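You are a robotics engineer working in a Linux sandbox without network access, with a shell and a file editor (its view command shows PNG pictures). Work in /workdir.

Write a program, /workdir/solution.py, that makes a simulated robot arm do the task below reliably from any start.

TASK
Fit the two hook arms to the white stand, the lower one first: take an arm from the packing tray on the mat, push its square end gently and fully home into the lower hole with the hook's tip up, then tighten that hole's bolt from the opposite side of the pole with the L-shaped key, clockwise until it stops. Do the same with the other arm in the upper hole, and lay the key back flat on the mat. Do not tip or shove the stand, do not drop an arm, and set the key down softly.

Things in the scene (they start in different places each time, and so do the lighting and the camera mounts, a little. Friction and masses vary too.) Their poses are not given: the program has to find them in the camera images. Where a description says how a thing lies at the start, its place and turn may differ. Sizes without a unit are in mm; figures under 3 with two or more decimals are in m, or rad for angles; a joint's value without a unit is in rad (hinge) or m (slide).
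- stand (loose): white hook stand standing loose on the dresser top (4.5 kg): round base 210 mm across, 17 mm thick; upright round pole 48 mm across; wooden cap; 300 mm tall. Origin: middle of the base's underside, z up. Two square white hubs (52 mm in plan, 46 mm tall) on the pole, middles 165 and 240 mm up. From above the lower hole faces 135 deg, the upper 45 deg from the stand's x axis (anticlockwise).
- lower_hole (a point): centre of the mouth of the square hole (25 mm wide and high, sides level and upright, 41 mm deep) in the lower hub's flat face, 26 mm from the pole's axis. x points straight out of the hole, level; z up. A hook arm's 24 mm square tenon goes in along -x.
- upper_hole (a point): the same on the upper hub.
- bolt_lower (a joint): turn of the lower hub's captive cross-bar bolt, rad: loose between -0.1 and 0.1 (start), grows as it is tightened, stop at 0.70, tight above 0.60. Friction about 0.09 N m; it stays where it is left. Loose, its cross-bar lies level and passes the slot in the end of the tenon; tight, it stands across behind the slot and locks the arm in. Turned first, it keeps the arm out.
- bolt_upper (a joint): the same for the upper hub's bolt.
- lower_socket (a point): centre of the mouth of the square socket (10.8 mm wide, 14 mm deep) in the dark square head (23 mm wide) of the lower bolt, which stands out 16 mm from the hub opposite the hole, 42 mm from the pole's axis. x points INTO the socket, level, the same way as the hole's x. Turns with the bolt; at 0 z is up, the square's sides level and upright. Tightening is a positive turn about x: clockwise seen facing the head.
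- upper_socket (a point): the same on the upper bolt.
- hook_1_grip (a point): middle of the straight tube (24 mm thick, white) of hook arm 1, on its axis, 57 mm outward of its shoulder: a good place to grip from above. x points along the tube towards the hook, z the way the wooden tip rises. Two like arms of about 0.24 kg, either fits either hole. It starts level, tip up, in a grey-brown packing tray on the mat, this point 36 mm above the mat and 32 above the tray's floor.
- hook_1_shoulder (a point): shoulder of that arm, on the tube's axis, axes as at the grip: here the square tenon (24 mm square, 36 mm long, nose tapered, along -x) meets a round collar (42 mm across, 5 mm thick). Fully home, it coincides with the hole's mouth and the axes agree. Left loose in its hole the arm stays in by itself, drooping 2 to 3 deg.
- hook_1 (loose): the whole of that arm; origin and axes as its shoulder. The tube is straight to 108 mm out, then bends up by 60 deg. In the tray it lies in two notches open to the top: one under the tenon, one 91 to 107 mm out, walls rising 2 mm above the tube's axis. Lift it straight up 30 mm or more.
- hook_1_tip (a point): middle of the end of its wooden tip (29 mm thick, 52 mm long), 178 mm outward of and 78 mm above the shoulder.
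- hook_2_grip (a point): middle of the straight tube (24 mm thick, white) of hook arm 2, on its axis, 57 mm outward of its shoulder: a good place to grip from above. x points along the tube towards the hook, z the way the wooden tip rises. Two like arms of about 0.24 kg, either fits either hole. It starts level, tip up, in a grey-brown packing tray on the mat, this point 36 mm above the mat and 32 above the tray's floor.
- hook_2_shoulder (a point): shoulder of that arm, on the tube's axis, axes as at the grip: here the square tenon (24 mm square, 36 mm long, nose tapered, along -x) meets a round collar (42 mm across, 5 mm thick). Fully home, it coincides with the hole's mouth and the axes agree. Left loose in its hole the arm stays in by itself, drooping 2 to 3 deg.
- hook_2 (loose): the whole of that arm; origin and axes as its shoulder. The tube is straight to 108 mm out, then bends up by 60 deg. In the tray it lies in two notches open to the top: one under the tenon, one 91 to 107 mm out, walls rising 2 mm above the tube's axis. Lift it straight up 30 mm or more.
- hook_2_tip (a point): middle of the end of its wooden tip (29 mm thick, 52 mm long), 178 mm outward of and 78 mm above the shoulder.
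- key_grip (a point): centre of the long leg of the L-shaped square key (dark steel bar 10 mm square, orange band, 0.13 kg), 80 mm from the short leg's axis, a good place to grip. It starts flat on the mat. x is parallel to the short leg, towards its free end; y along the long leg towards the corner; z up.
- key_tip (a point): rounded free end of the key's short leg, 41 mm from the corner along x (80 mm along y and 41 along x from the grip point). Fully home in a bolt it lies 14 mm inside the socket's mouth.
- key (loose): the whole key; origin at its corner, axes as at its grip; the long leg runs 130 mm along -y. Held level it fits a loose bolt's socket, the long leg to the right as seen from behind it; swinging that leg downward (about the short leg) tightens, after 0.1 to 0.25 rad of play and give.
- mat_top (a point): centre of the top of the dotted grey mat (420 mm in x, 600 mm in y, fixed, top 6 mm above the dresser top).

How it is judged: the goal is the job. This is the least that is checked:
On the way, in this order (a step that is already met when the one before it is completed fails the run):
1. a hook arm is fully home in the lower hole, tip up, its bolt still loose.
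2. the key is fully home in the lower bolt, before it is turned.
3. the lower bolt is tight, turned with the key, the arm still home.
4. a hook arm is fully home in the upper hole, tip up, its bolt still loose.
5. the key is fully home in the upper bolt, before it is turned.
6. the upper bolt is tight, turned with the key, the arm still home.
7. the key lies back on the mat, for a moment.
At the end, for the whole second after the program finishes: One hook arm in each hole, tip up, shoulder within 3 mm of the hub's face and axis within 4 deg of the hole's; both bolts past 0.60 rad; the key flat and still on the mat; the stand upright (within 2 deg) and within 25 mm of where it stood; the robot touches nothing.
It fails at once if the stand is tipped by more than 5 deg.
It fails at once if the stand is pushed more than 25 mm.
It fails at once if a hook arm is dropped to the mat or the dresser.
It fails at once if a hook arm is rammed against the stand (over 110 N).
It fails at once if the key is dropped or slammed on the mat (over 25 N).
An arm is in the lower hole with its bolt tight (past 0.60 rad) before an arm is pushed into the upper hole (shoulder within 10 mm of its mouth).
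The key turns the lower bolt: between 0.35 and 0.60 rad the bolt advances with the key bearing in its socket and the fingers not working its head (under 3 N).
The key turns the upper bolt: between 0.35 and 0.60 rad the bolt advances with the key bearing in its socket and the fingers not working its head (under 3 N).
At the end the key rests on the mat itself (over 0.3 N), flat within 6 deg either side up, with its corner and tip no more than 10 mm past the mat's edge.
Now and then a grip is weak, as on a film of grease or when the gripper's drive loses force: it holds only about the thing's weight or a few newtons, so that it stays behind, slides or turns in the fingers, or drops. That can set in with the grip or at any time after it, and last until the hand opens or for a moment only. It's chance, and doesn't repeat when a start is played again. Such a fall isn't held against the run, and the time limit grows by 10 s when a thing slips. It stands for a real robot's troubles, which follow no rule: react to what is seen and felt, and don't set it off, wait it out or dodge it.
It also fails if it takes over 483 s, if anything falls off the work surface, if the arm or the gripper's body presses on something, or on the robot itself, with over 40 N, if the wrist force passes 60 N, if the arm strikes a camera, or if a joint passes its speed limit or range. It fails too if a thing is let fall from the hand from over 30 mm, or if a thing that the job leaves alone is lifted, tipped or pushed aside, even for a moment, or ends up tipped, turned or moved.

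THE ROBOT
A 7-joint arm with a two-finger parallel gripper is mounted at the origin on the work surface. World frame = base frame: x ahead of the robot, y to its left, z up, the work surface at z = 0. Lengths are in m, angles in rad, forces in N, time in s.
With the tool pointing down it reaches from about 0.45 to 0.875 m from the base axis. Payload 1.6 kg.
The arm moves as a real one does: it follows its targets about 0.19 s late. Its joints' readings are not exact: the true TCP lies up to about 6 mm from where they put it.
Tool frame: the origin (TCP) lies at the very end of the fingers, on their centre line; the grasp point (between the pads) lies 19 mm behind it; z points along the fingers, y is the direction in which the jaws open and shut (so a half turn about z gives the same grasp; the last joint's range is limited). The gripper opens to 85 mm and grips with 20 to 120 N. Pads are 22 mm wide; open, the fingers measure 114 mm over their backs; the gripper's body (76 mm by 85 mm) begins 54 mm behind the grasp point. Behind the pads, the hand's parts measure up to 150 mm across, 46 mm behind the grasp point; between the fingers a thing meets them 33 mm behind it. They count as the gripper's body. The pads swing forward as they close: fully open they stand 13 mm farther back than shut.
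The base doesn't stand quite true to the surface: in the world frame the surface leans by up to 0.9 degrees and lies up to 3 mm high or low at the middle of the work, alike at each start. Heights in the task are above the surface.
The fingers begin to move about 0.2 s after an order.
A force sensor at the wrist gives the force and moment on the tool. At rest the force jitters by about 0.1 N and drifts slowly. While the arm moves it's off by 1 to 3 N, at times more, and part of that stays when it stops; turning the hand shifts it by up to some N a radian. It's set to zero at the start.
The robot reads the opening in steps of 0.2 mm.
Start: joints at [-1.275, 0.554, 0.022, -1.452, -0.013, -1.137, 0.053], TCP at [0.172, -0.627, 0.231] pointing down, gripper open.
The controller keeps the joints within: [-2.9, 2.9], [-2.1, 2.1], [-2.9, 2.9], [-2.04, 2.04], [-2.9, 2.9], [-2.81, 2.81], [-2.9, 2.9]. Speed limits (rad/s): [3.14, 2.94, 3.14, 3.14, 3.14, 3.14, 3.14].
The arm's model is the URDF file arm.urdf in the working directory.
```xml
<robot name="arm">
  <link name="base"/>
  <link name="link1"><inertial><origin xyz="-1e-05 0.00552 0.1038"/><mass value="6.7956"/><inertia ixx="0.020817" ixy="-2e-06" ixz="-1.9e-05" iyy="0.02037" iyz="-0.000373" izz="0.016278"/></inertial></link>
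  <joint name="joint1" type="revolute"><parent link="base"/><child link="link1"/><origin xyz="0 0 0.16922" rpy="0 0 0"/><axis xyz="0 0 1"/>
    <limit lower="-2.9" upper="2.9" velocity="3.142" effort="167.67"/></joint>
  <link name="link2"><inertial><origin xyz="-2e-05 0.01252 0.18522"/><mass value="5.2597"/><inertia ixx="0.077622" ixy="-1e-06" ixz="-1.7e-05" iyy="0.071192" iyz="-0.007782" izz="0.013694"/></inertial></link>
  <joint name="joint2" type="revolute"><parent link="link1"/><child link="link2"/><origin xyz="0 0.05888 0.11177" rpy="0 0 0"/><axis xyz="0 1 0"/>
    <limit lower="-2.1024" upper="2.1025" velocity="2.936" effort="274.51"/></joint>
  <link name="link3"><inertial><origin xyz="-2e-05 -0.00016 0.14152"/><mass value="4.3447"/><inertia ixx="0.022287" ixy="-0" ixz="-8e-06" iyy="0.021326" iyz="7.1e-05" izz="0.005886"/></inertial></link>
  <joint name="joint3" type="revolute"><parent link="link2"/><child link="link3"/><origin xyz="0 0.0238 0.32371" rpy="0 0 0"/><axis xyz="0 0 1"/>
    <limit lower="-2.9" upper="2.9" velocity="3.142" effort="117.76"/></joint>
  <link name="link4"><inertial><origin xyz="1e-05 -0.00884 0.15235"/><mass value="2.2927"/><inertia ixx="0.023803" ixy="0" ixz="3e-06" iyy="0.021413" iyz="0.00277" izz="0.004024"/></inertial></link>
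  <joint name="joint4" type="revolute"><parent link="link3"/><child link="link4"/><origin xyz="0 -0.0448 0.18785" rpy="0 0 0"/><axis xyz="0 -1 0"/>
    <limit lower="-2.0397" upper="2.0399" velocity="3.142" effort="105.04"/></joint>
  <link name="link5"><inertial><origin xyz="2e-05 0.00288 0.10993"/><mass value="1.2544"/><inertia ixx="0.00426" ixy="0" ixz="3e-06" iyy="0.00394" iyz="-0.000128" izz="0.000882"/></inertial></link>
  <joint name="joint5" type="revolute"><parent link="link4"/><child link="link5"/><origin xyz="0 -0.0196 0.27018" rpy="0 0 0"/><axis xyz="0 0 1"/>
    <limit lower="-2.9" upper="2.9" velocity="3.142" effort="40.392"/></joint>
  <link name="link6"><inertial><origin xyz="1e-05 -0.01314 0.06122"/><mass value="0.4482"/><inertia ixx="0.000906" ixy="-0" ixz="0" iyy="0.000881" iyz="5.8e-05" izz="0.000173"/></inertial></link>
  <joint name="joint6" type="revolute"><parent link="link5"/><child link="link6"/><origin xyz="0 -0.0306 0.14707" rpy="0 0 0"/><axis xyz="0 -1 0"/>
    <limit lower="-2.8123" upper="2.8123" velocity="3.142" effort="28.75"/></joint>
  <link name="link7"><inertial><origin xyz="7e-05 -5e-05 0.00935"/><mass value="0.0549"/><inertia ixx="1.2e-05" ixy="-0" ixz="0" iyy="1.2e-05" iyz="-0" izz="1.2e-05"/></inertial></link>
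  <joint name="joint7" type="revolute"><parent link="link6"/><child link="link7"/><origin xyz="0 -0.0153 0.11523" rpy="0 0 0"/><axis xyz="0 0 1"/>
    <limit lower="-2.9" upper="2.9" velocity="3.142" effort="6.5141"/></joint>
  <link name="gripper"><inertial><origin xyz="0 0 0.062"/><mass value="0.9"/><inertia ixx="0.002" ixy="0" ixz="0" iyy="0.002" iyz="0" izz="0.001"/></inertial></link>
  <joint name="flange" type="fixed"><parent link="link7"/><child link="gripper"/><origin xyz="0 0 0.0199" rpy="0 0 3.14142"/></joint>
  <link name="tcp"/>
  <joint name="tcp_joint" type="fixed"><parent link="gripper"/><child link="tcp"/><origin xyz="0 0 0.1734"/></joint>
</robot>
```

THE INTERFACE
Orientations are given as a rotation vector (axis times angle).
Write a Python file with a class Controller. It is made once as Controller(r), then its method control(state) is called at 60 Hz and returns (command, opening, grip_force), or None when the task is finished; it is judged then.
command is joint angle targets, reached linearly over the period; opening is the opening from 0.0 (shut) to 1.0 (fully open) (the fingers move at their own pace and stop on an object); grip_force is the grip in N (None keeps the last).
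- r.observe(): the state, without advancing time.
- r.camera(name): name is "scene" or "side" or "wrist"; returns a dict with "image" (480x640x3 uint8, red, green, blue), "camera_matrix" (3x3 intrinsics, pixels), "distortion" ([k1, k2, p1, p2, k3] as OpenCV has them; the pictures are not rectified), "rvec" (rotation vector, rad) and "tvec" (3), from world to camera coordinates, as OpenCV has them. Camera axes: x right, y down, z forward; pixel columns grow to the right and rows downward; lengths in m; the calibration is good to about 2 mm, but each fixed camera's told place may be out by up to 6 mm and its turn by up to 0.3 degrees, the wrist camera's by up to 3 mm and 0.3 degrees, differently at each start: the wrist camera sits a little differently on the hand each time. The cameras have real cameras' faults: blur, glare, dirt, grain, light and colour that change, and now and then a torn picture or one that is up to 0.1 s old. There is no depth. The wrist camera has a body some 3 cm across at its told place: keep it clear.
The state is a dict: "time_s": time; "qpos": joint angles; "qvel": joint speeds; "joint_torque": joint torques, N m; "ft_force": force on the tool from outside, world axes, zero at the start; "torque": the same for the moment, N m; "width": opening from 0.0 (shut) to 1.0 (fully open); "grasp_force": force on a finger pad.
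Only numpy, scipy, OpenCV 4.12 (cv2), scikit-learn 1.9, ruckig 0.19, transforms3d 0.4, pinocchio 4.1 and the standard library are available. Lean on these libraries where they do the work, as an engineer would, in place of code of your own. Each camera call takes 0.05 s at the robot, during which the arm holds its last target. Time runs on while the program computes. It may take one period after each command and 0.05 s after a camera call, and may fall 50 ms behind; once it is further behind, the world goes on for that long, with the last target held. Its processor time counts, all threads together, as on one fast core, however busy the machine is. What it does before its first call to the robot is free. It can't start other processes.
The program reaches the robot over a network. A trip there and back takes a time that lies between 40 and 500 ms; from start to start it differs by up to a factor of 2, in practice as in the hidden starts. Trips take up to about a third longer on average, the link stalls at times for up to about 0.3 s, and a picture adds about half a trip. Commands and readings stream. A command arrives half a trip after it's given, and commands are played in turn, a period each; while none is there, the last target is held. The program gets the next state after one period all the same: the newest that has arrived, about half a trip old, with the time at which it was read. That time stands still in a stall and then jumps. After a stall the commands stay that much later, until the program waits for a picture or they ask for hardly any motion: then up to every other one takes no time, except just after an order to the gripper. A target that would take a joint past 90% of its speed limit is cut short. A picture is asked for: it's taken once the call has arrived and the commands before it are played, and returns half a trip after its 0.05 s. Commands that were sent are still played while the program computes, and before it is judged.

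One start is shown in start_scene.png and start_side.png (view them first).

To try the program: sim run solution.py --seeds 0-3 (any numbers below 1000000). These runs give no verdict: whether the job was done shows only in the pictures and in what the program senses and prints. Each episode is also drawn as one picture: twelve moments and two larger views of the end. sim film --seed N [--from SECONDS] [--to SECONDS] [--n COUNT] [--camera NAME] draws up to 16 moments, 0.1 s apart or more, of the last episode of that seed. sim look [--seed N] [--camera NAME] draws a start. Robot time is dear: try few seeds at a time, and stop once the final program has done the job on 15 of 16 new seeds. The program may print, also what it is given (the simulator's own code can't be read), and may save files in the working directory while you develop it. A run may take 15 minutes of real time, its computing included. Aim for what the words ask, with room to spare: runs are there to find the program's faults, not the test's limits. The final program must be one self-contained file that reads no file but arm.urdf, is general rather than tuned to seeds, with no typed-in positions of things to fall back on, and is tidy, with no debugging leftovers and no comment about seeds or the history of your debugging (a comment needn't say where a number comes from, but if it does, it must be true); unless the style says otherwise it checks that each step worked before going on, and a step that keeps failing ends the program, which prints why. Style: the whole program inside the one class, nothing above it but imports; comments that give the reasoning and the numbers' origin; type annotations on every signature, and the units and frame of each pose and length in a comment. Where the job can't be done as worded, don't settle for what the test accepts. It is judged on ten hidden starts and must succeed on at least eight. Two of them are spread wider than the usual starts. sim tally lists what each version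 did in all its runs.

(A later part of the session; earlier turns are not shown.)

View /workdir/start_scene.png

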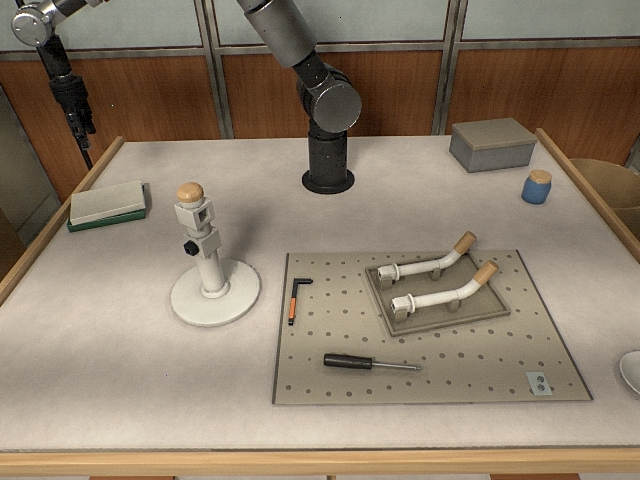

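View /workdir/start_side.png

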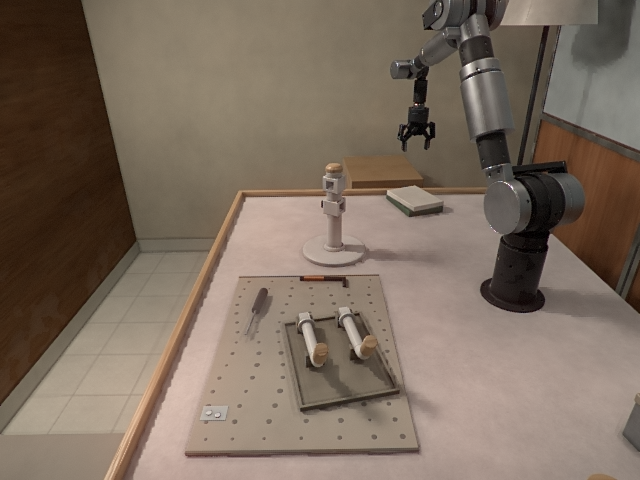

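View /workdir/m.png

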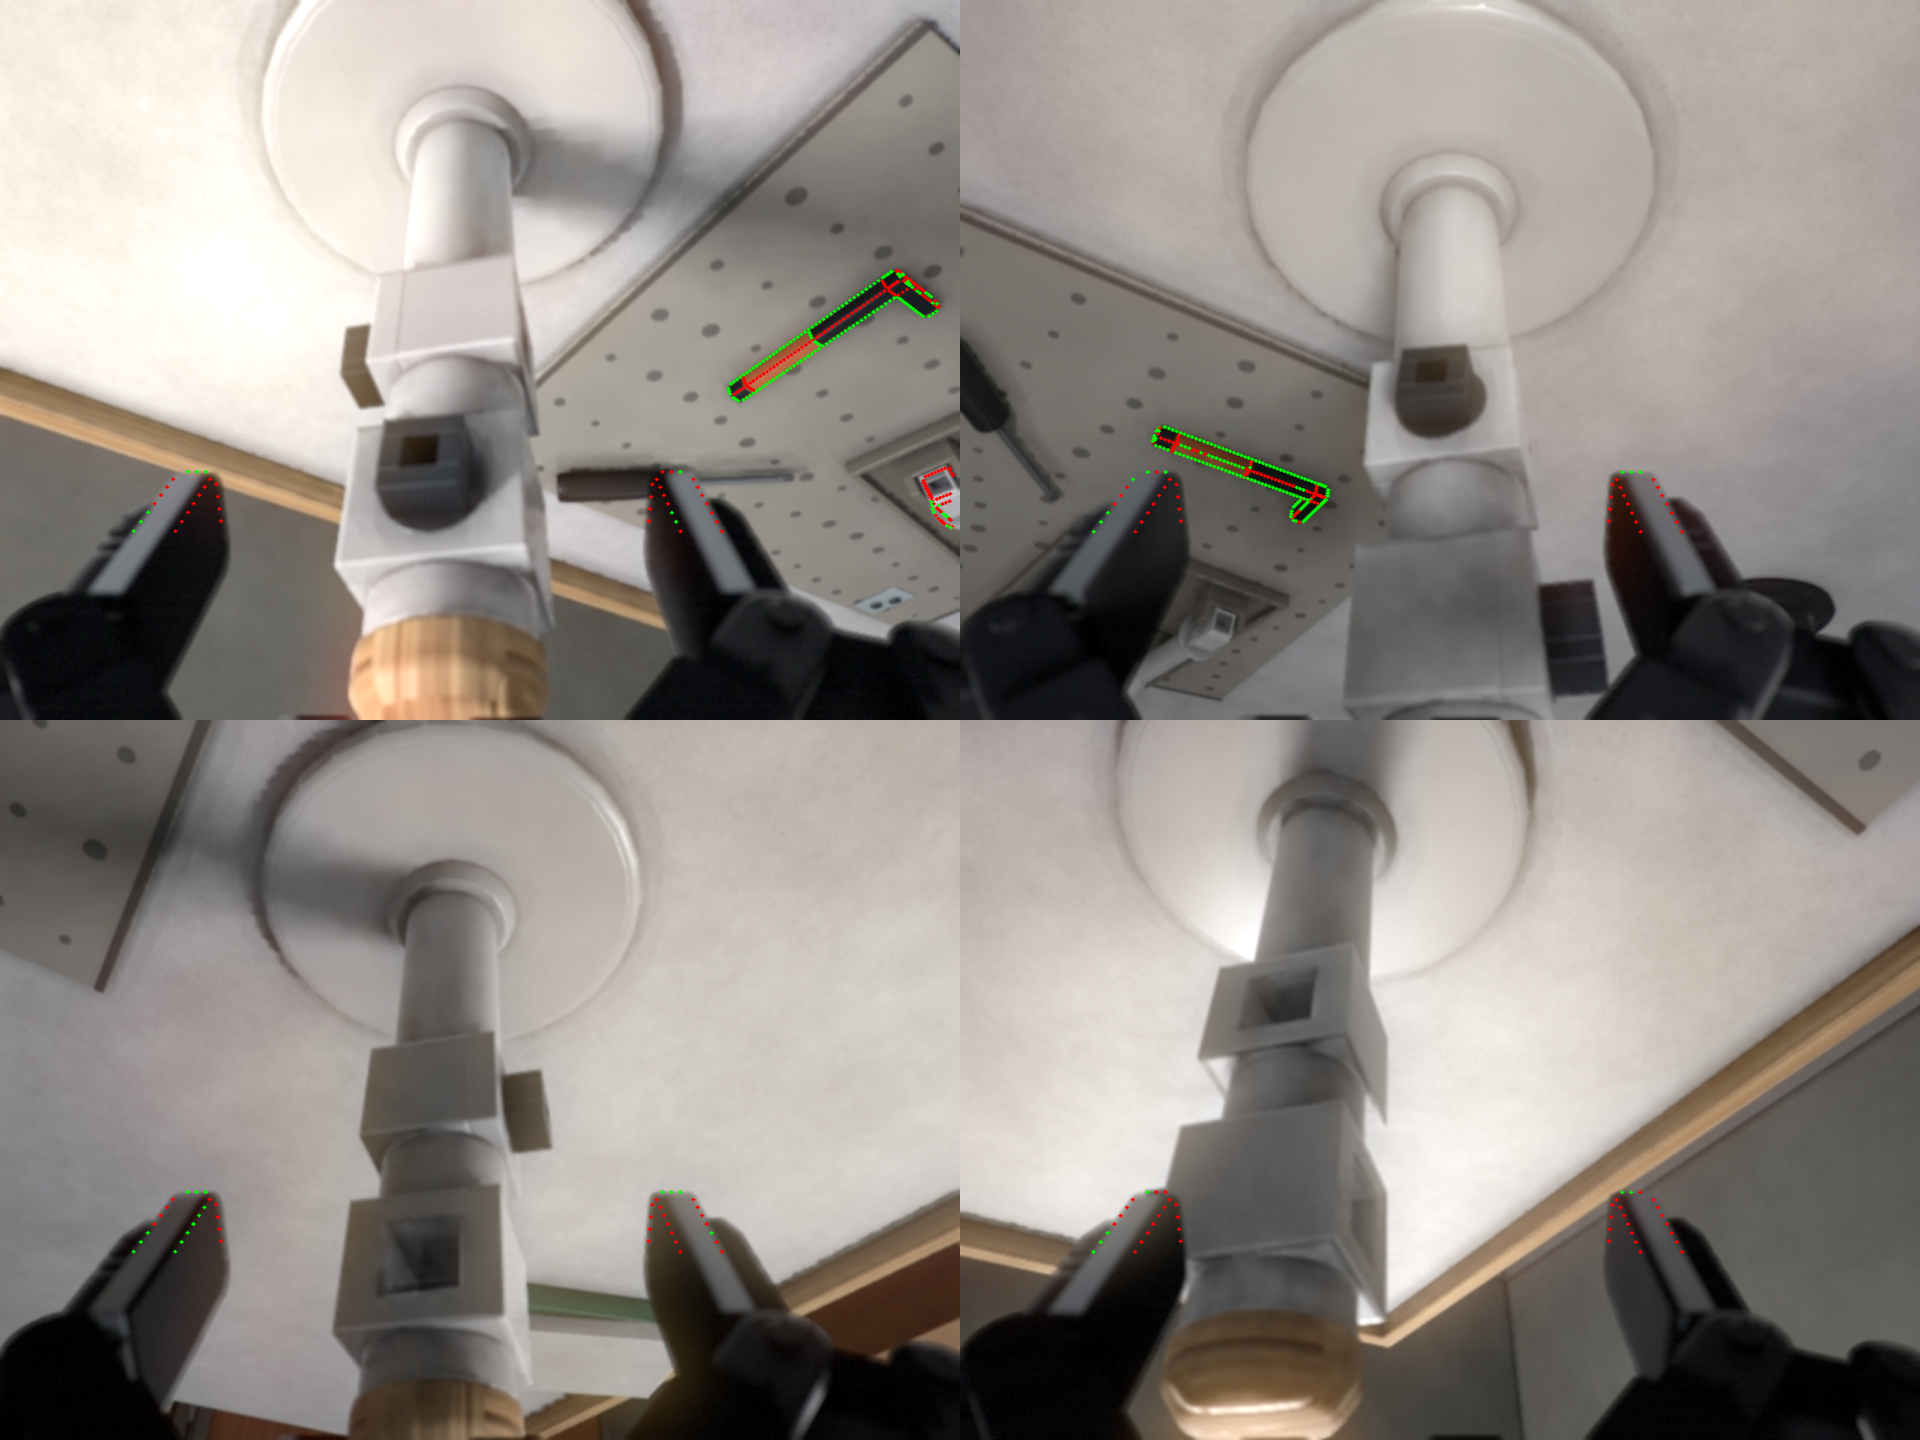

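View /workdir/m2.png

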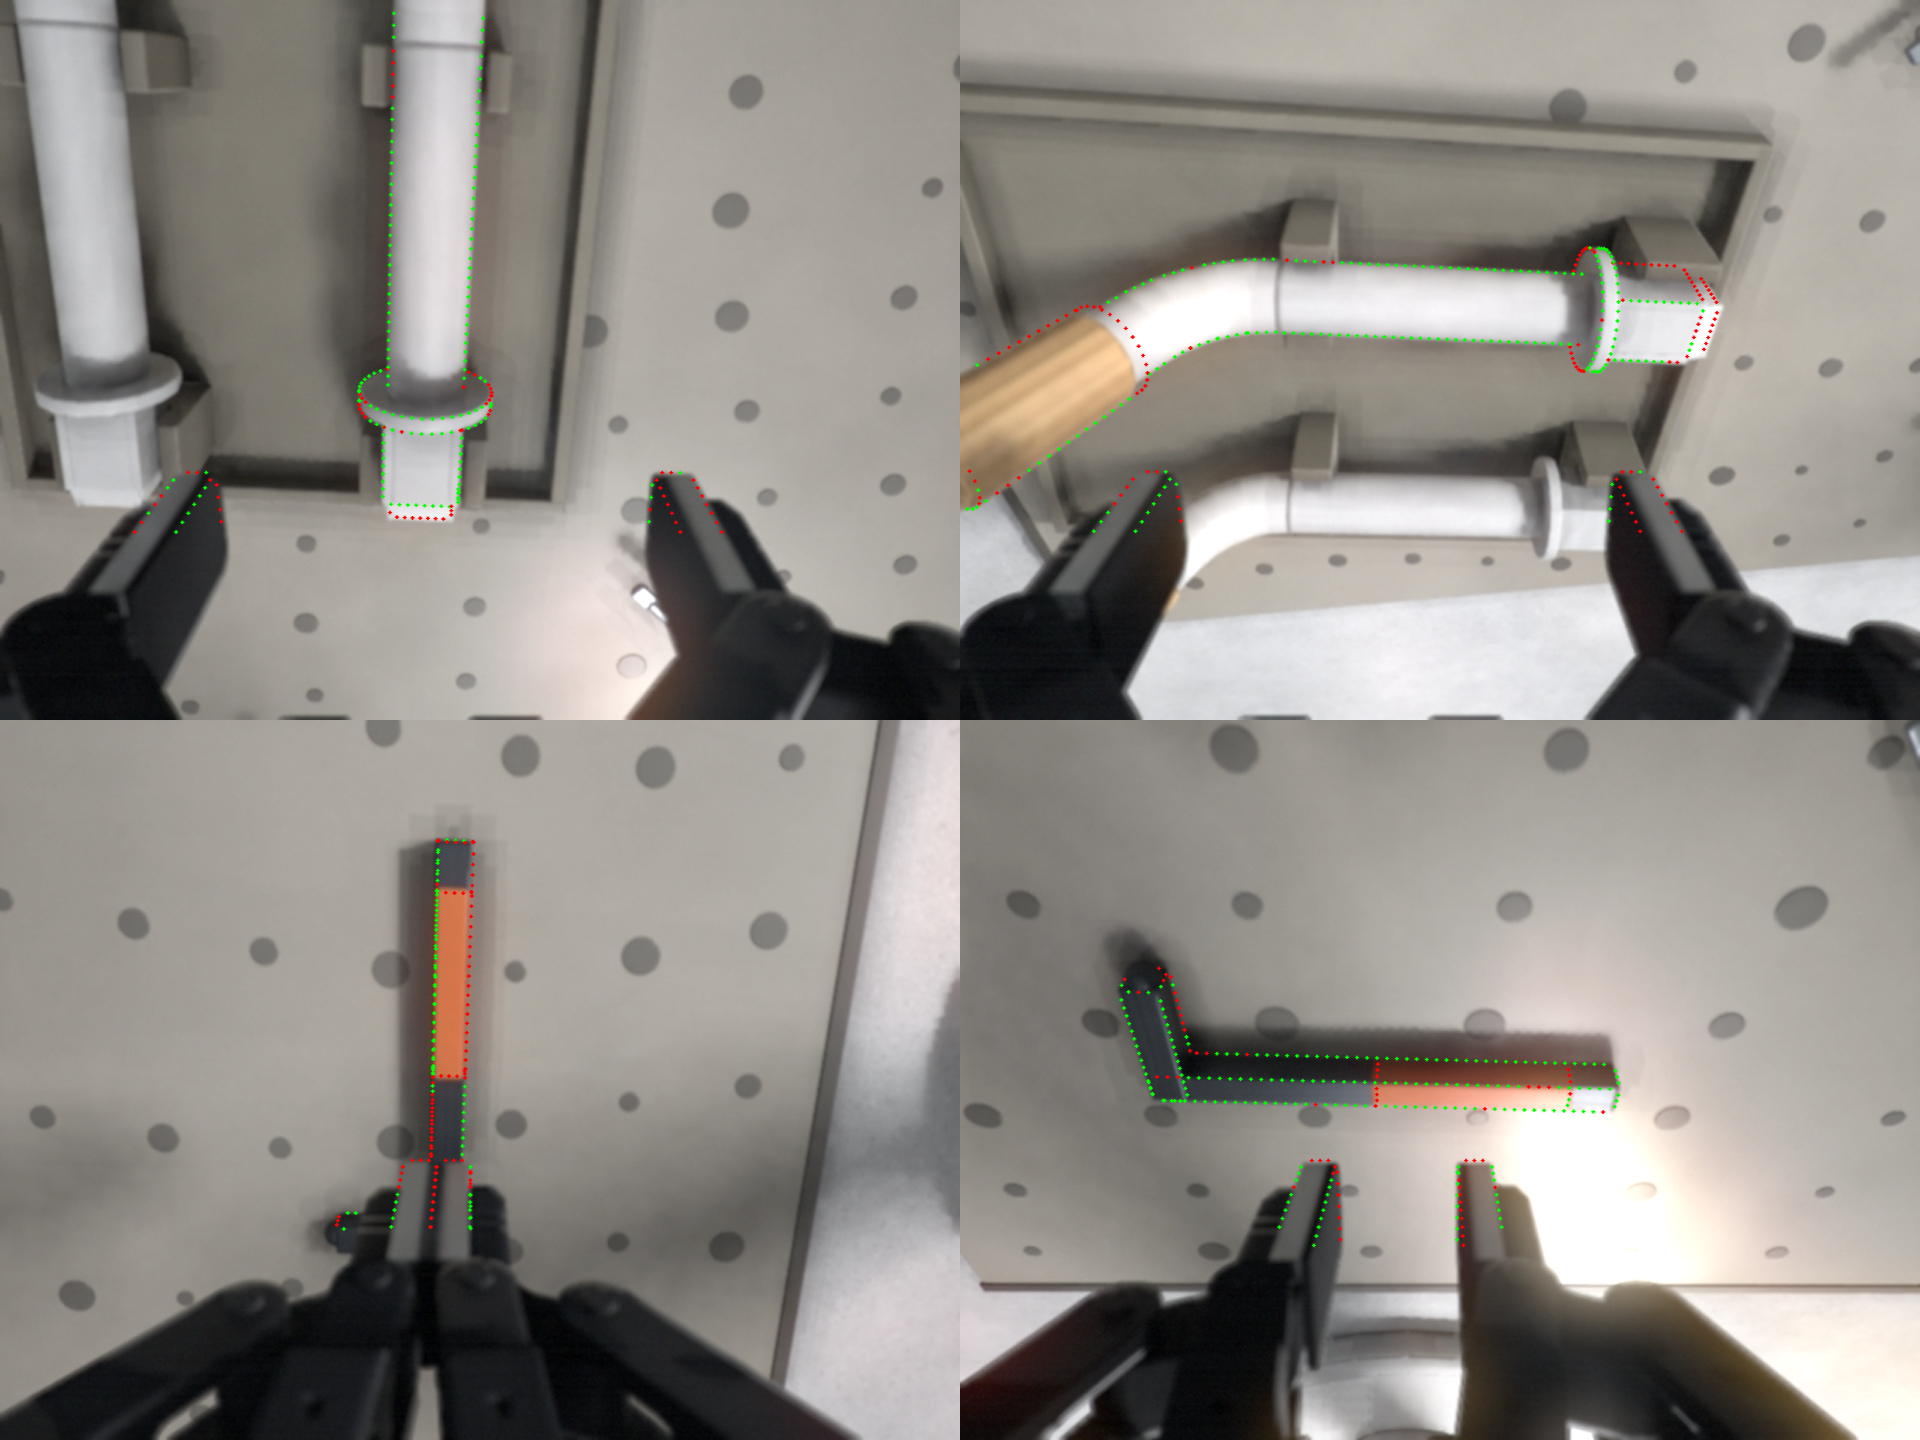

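```bash
cd /workdir; python3 - <<'E'
s=open('src/20_vision.py').read()
i=s.index('        guesses = []\n        for rest in rests')
s=s[:i]+'''        shifts, best = self.grid(0.003, 0.012, 0.012, 0.003), (0.0, np.eye(4))
        for view in views:
            for rest in rests:
                mark = self.mapped(rest, thing.mark)
                for spot in self.warm_spots(view, mark[2]):
                    if any(np.linalg.norm(spot - other) < 0.03 for other in taken):
                        continue
                    poses = [self.pose(*spot, rz=turn) @ self.pose(*-mark) @ rest
                             for turn in np.radians(np.arange(0, 360, 6))]
                    _, guess = self.search([view], thing, poses, shifts)
                    pose = self.fit([view], thing, guess, [0.003] * 3 + [0.02] * 3, (3, 2))
                    best = max(best, self.search([view], thing, [pose], np.zeros((1, 3))),
                               key=lambda each: each[0])
                    print('  ',view.name,round(_,3),self.search([view], thing, [pose], np.zeros((1, 3)))[0].round(3))
            if best[0] > 0.1:
                break
        return best
'''
open('src/20_vision.py','w').write(s)
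E
sed -i 's/(60, 116)/(59, 117)/' src/10_geom.py
cat src/*.py > solution.py; OMP_NUM_THREADS=1 python3 dev/v1.py
cat > dev/w.py <<'E'
from util import *
o=pickle.load(open('data/p0.pkl','rb'))['scene']; s=Controller(None); ims=[]
for i in range(8,32):
    o['image']=cv2.imread(f'pics/look_{i}.png')[...,::-1]; v=s.make_view('scene',o,np.zeros(7),0)
    im=cv2.cvtColor(np.clip(v.grey*120,0,255).astype('u1'),8); im[v.warmth>.25]=255,0,0; im[v.warmth>.33]=0,255,0; im[v.warmth>.7]=0,0,255; ims.append(im[140:370,110:610])
tile(ims,4,'m3.png')
E
python3 dev/w.py
```

View /workdir/m.png

View /workdir/m3.png

```text
0.3289613723754883
   scene 0.04 0.043
   scene 0.205 0.218
   scene 0.02 0.021
   scene 0.026 0.028
   scene 0.023 0.022
   scene 0.03 0.014
0.21752903 [ 539.38 -256.83   -7.24    0.53   -0.51    0.33] 1.502824068069458
   scene 0.047 0.044
   scene 0.058 0.104
   scene 0.052 0.049
   scene 0.044 0.04
   scene 0.12 0.134
   scene 0.122 0.15
   scene 0.065 0.074
0.15005863 [577.93 219.78  45.54  -0.83   0.33  82.1 ] 1.3228073120117188
   scene 0.047 0.044
   scene 0.058 0.104
   scene 0.052 0.049
   scene 0.044 0.04
   scene 0.12 0.134
   scene 0.065 0.074
0.13430612 [475.05 238.27  42.58   0.72  -0.67  79.51] 1.1509318351745605
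   scene 0.058 0.062
   scene 0.096 0.0
   scene 0.136 0.123
   scene 0.051 0.039
   scene 0.074 0.03
   scene 0.078 -0.018
   scene 0.174 0.189
0.18893674 [477.25  19.4   13.57  -0.3   -0.2   88.3 ] 0.9108922481536865
8.80329704284668
[-0.5   1.74 -0.22 -2.72 -2.25 -1.5  -1.48] {'scene': array([ 1.12, -2.16, -0.88,  2.23, -1.71,  3.38, -1.65]), 'side': array([ 1.28, -5.03, -2.28, -1.75, -2.23,  2.97, -1.92]), 'wrist': array([ 2.08, -0.03,  2.05,  4.76,  3.66, -2.71, -3.55])}
[ 535.29 -258.84   -1.48    0.07    0.28    0.05]
[570.52 223.23  43.03   0.71  -0.19  80.29]
[471.94 239.83  43.22   1.15   0.13  80.52]
[468.71  18.66  10.3    0.31  -1.43  88.16]
7.634637832641602
[ 0.24  1.74 -0.99 -2.99 -2.64 -1.37 -2.31] {'scene': array([ 0.64, -1.59, -0.3 ,  1.67, -1.19,  3.97, -1.34]), 'side': array([ 0.77, -4.1 , -2.63, -2.  , -1.75,  2.95, -1.94]), 'wrist': array([ 2.46, -1.42,  3.1 ,  3.35,  2.11, -1.02, -3.42])}
[ 535.05 -258.97   -2.89    0.02    0.3    -0.  ]
[570.44 223.22  41.22   0.84  -0.19  80.24]
[471.91 240.    41.74   1.18   0.29  80.52]
[468.88  18.71   8.85   0.33  -1.62  88.06]
scene 0.8 [-0.17  0.1  -0.51]
scene 0.75 [-1.39 -1.97  1.61]
scene 0.72 [-1.8  -2.2   2.08]
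scene 0.8 [0.47 0.2  0.  ]
side 0.75 [ 0.29 -1.04  0.67]
side 0.7 [-2.53 -1.15 -2.74]
side 0.83 [-0.18 -0.04 -1.59]
side 0.63 [0.36 1.29 0.3 ]
wrist 0.68 [ 0.41  0.06 -0.09]
wrist 0.68 [-0.02 -0.05  0.38]
wrist 0.7 [-0.28 -0.18 -0.47]
wrist 0.76 [-0.24  0.23  0.08]
wrist 0.79 [0.92 0.36 1.4 ]
wrist 0.79 [ 0.62 -0.16  0.53]
wrist 0.85 [ 0.83 -0.08  1.25]
wrist 0.79 [ 0.28 -0.17  0.23]
wrist 0.68 [-0.58  0.27 -0.32]
wrist 0.71 [-0.81  1.33 -0.84]
wrist 0.62 [ 0.05 -0.17  0.07]
wrist 0.8 [0.12 0.07 0.49]
wrist 0.82 [-0.49  0.35  0.22]
wrist 0.75 [-0.08 -0.44 -0.38]
```

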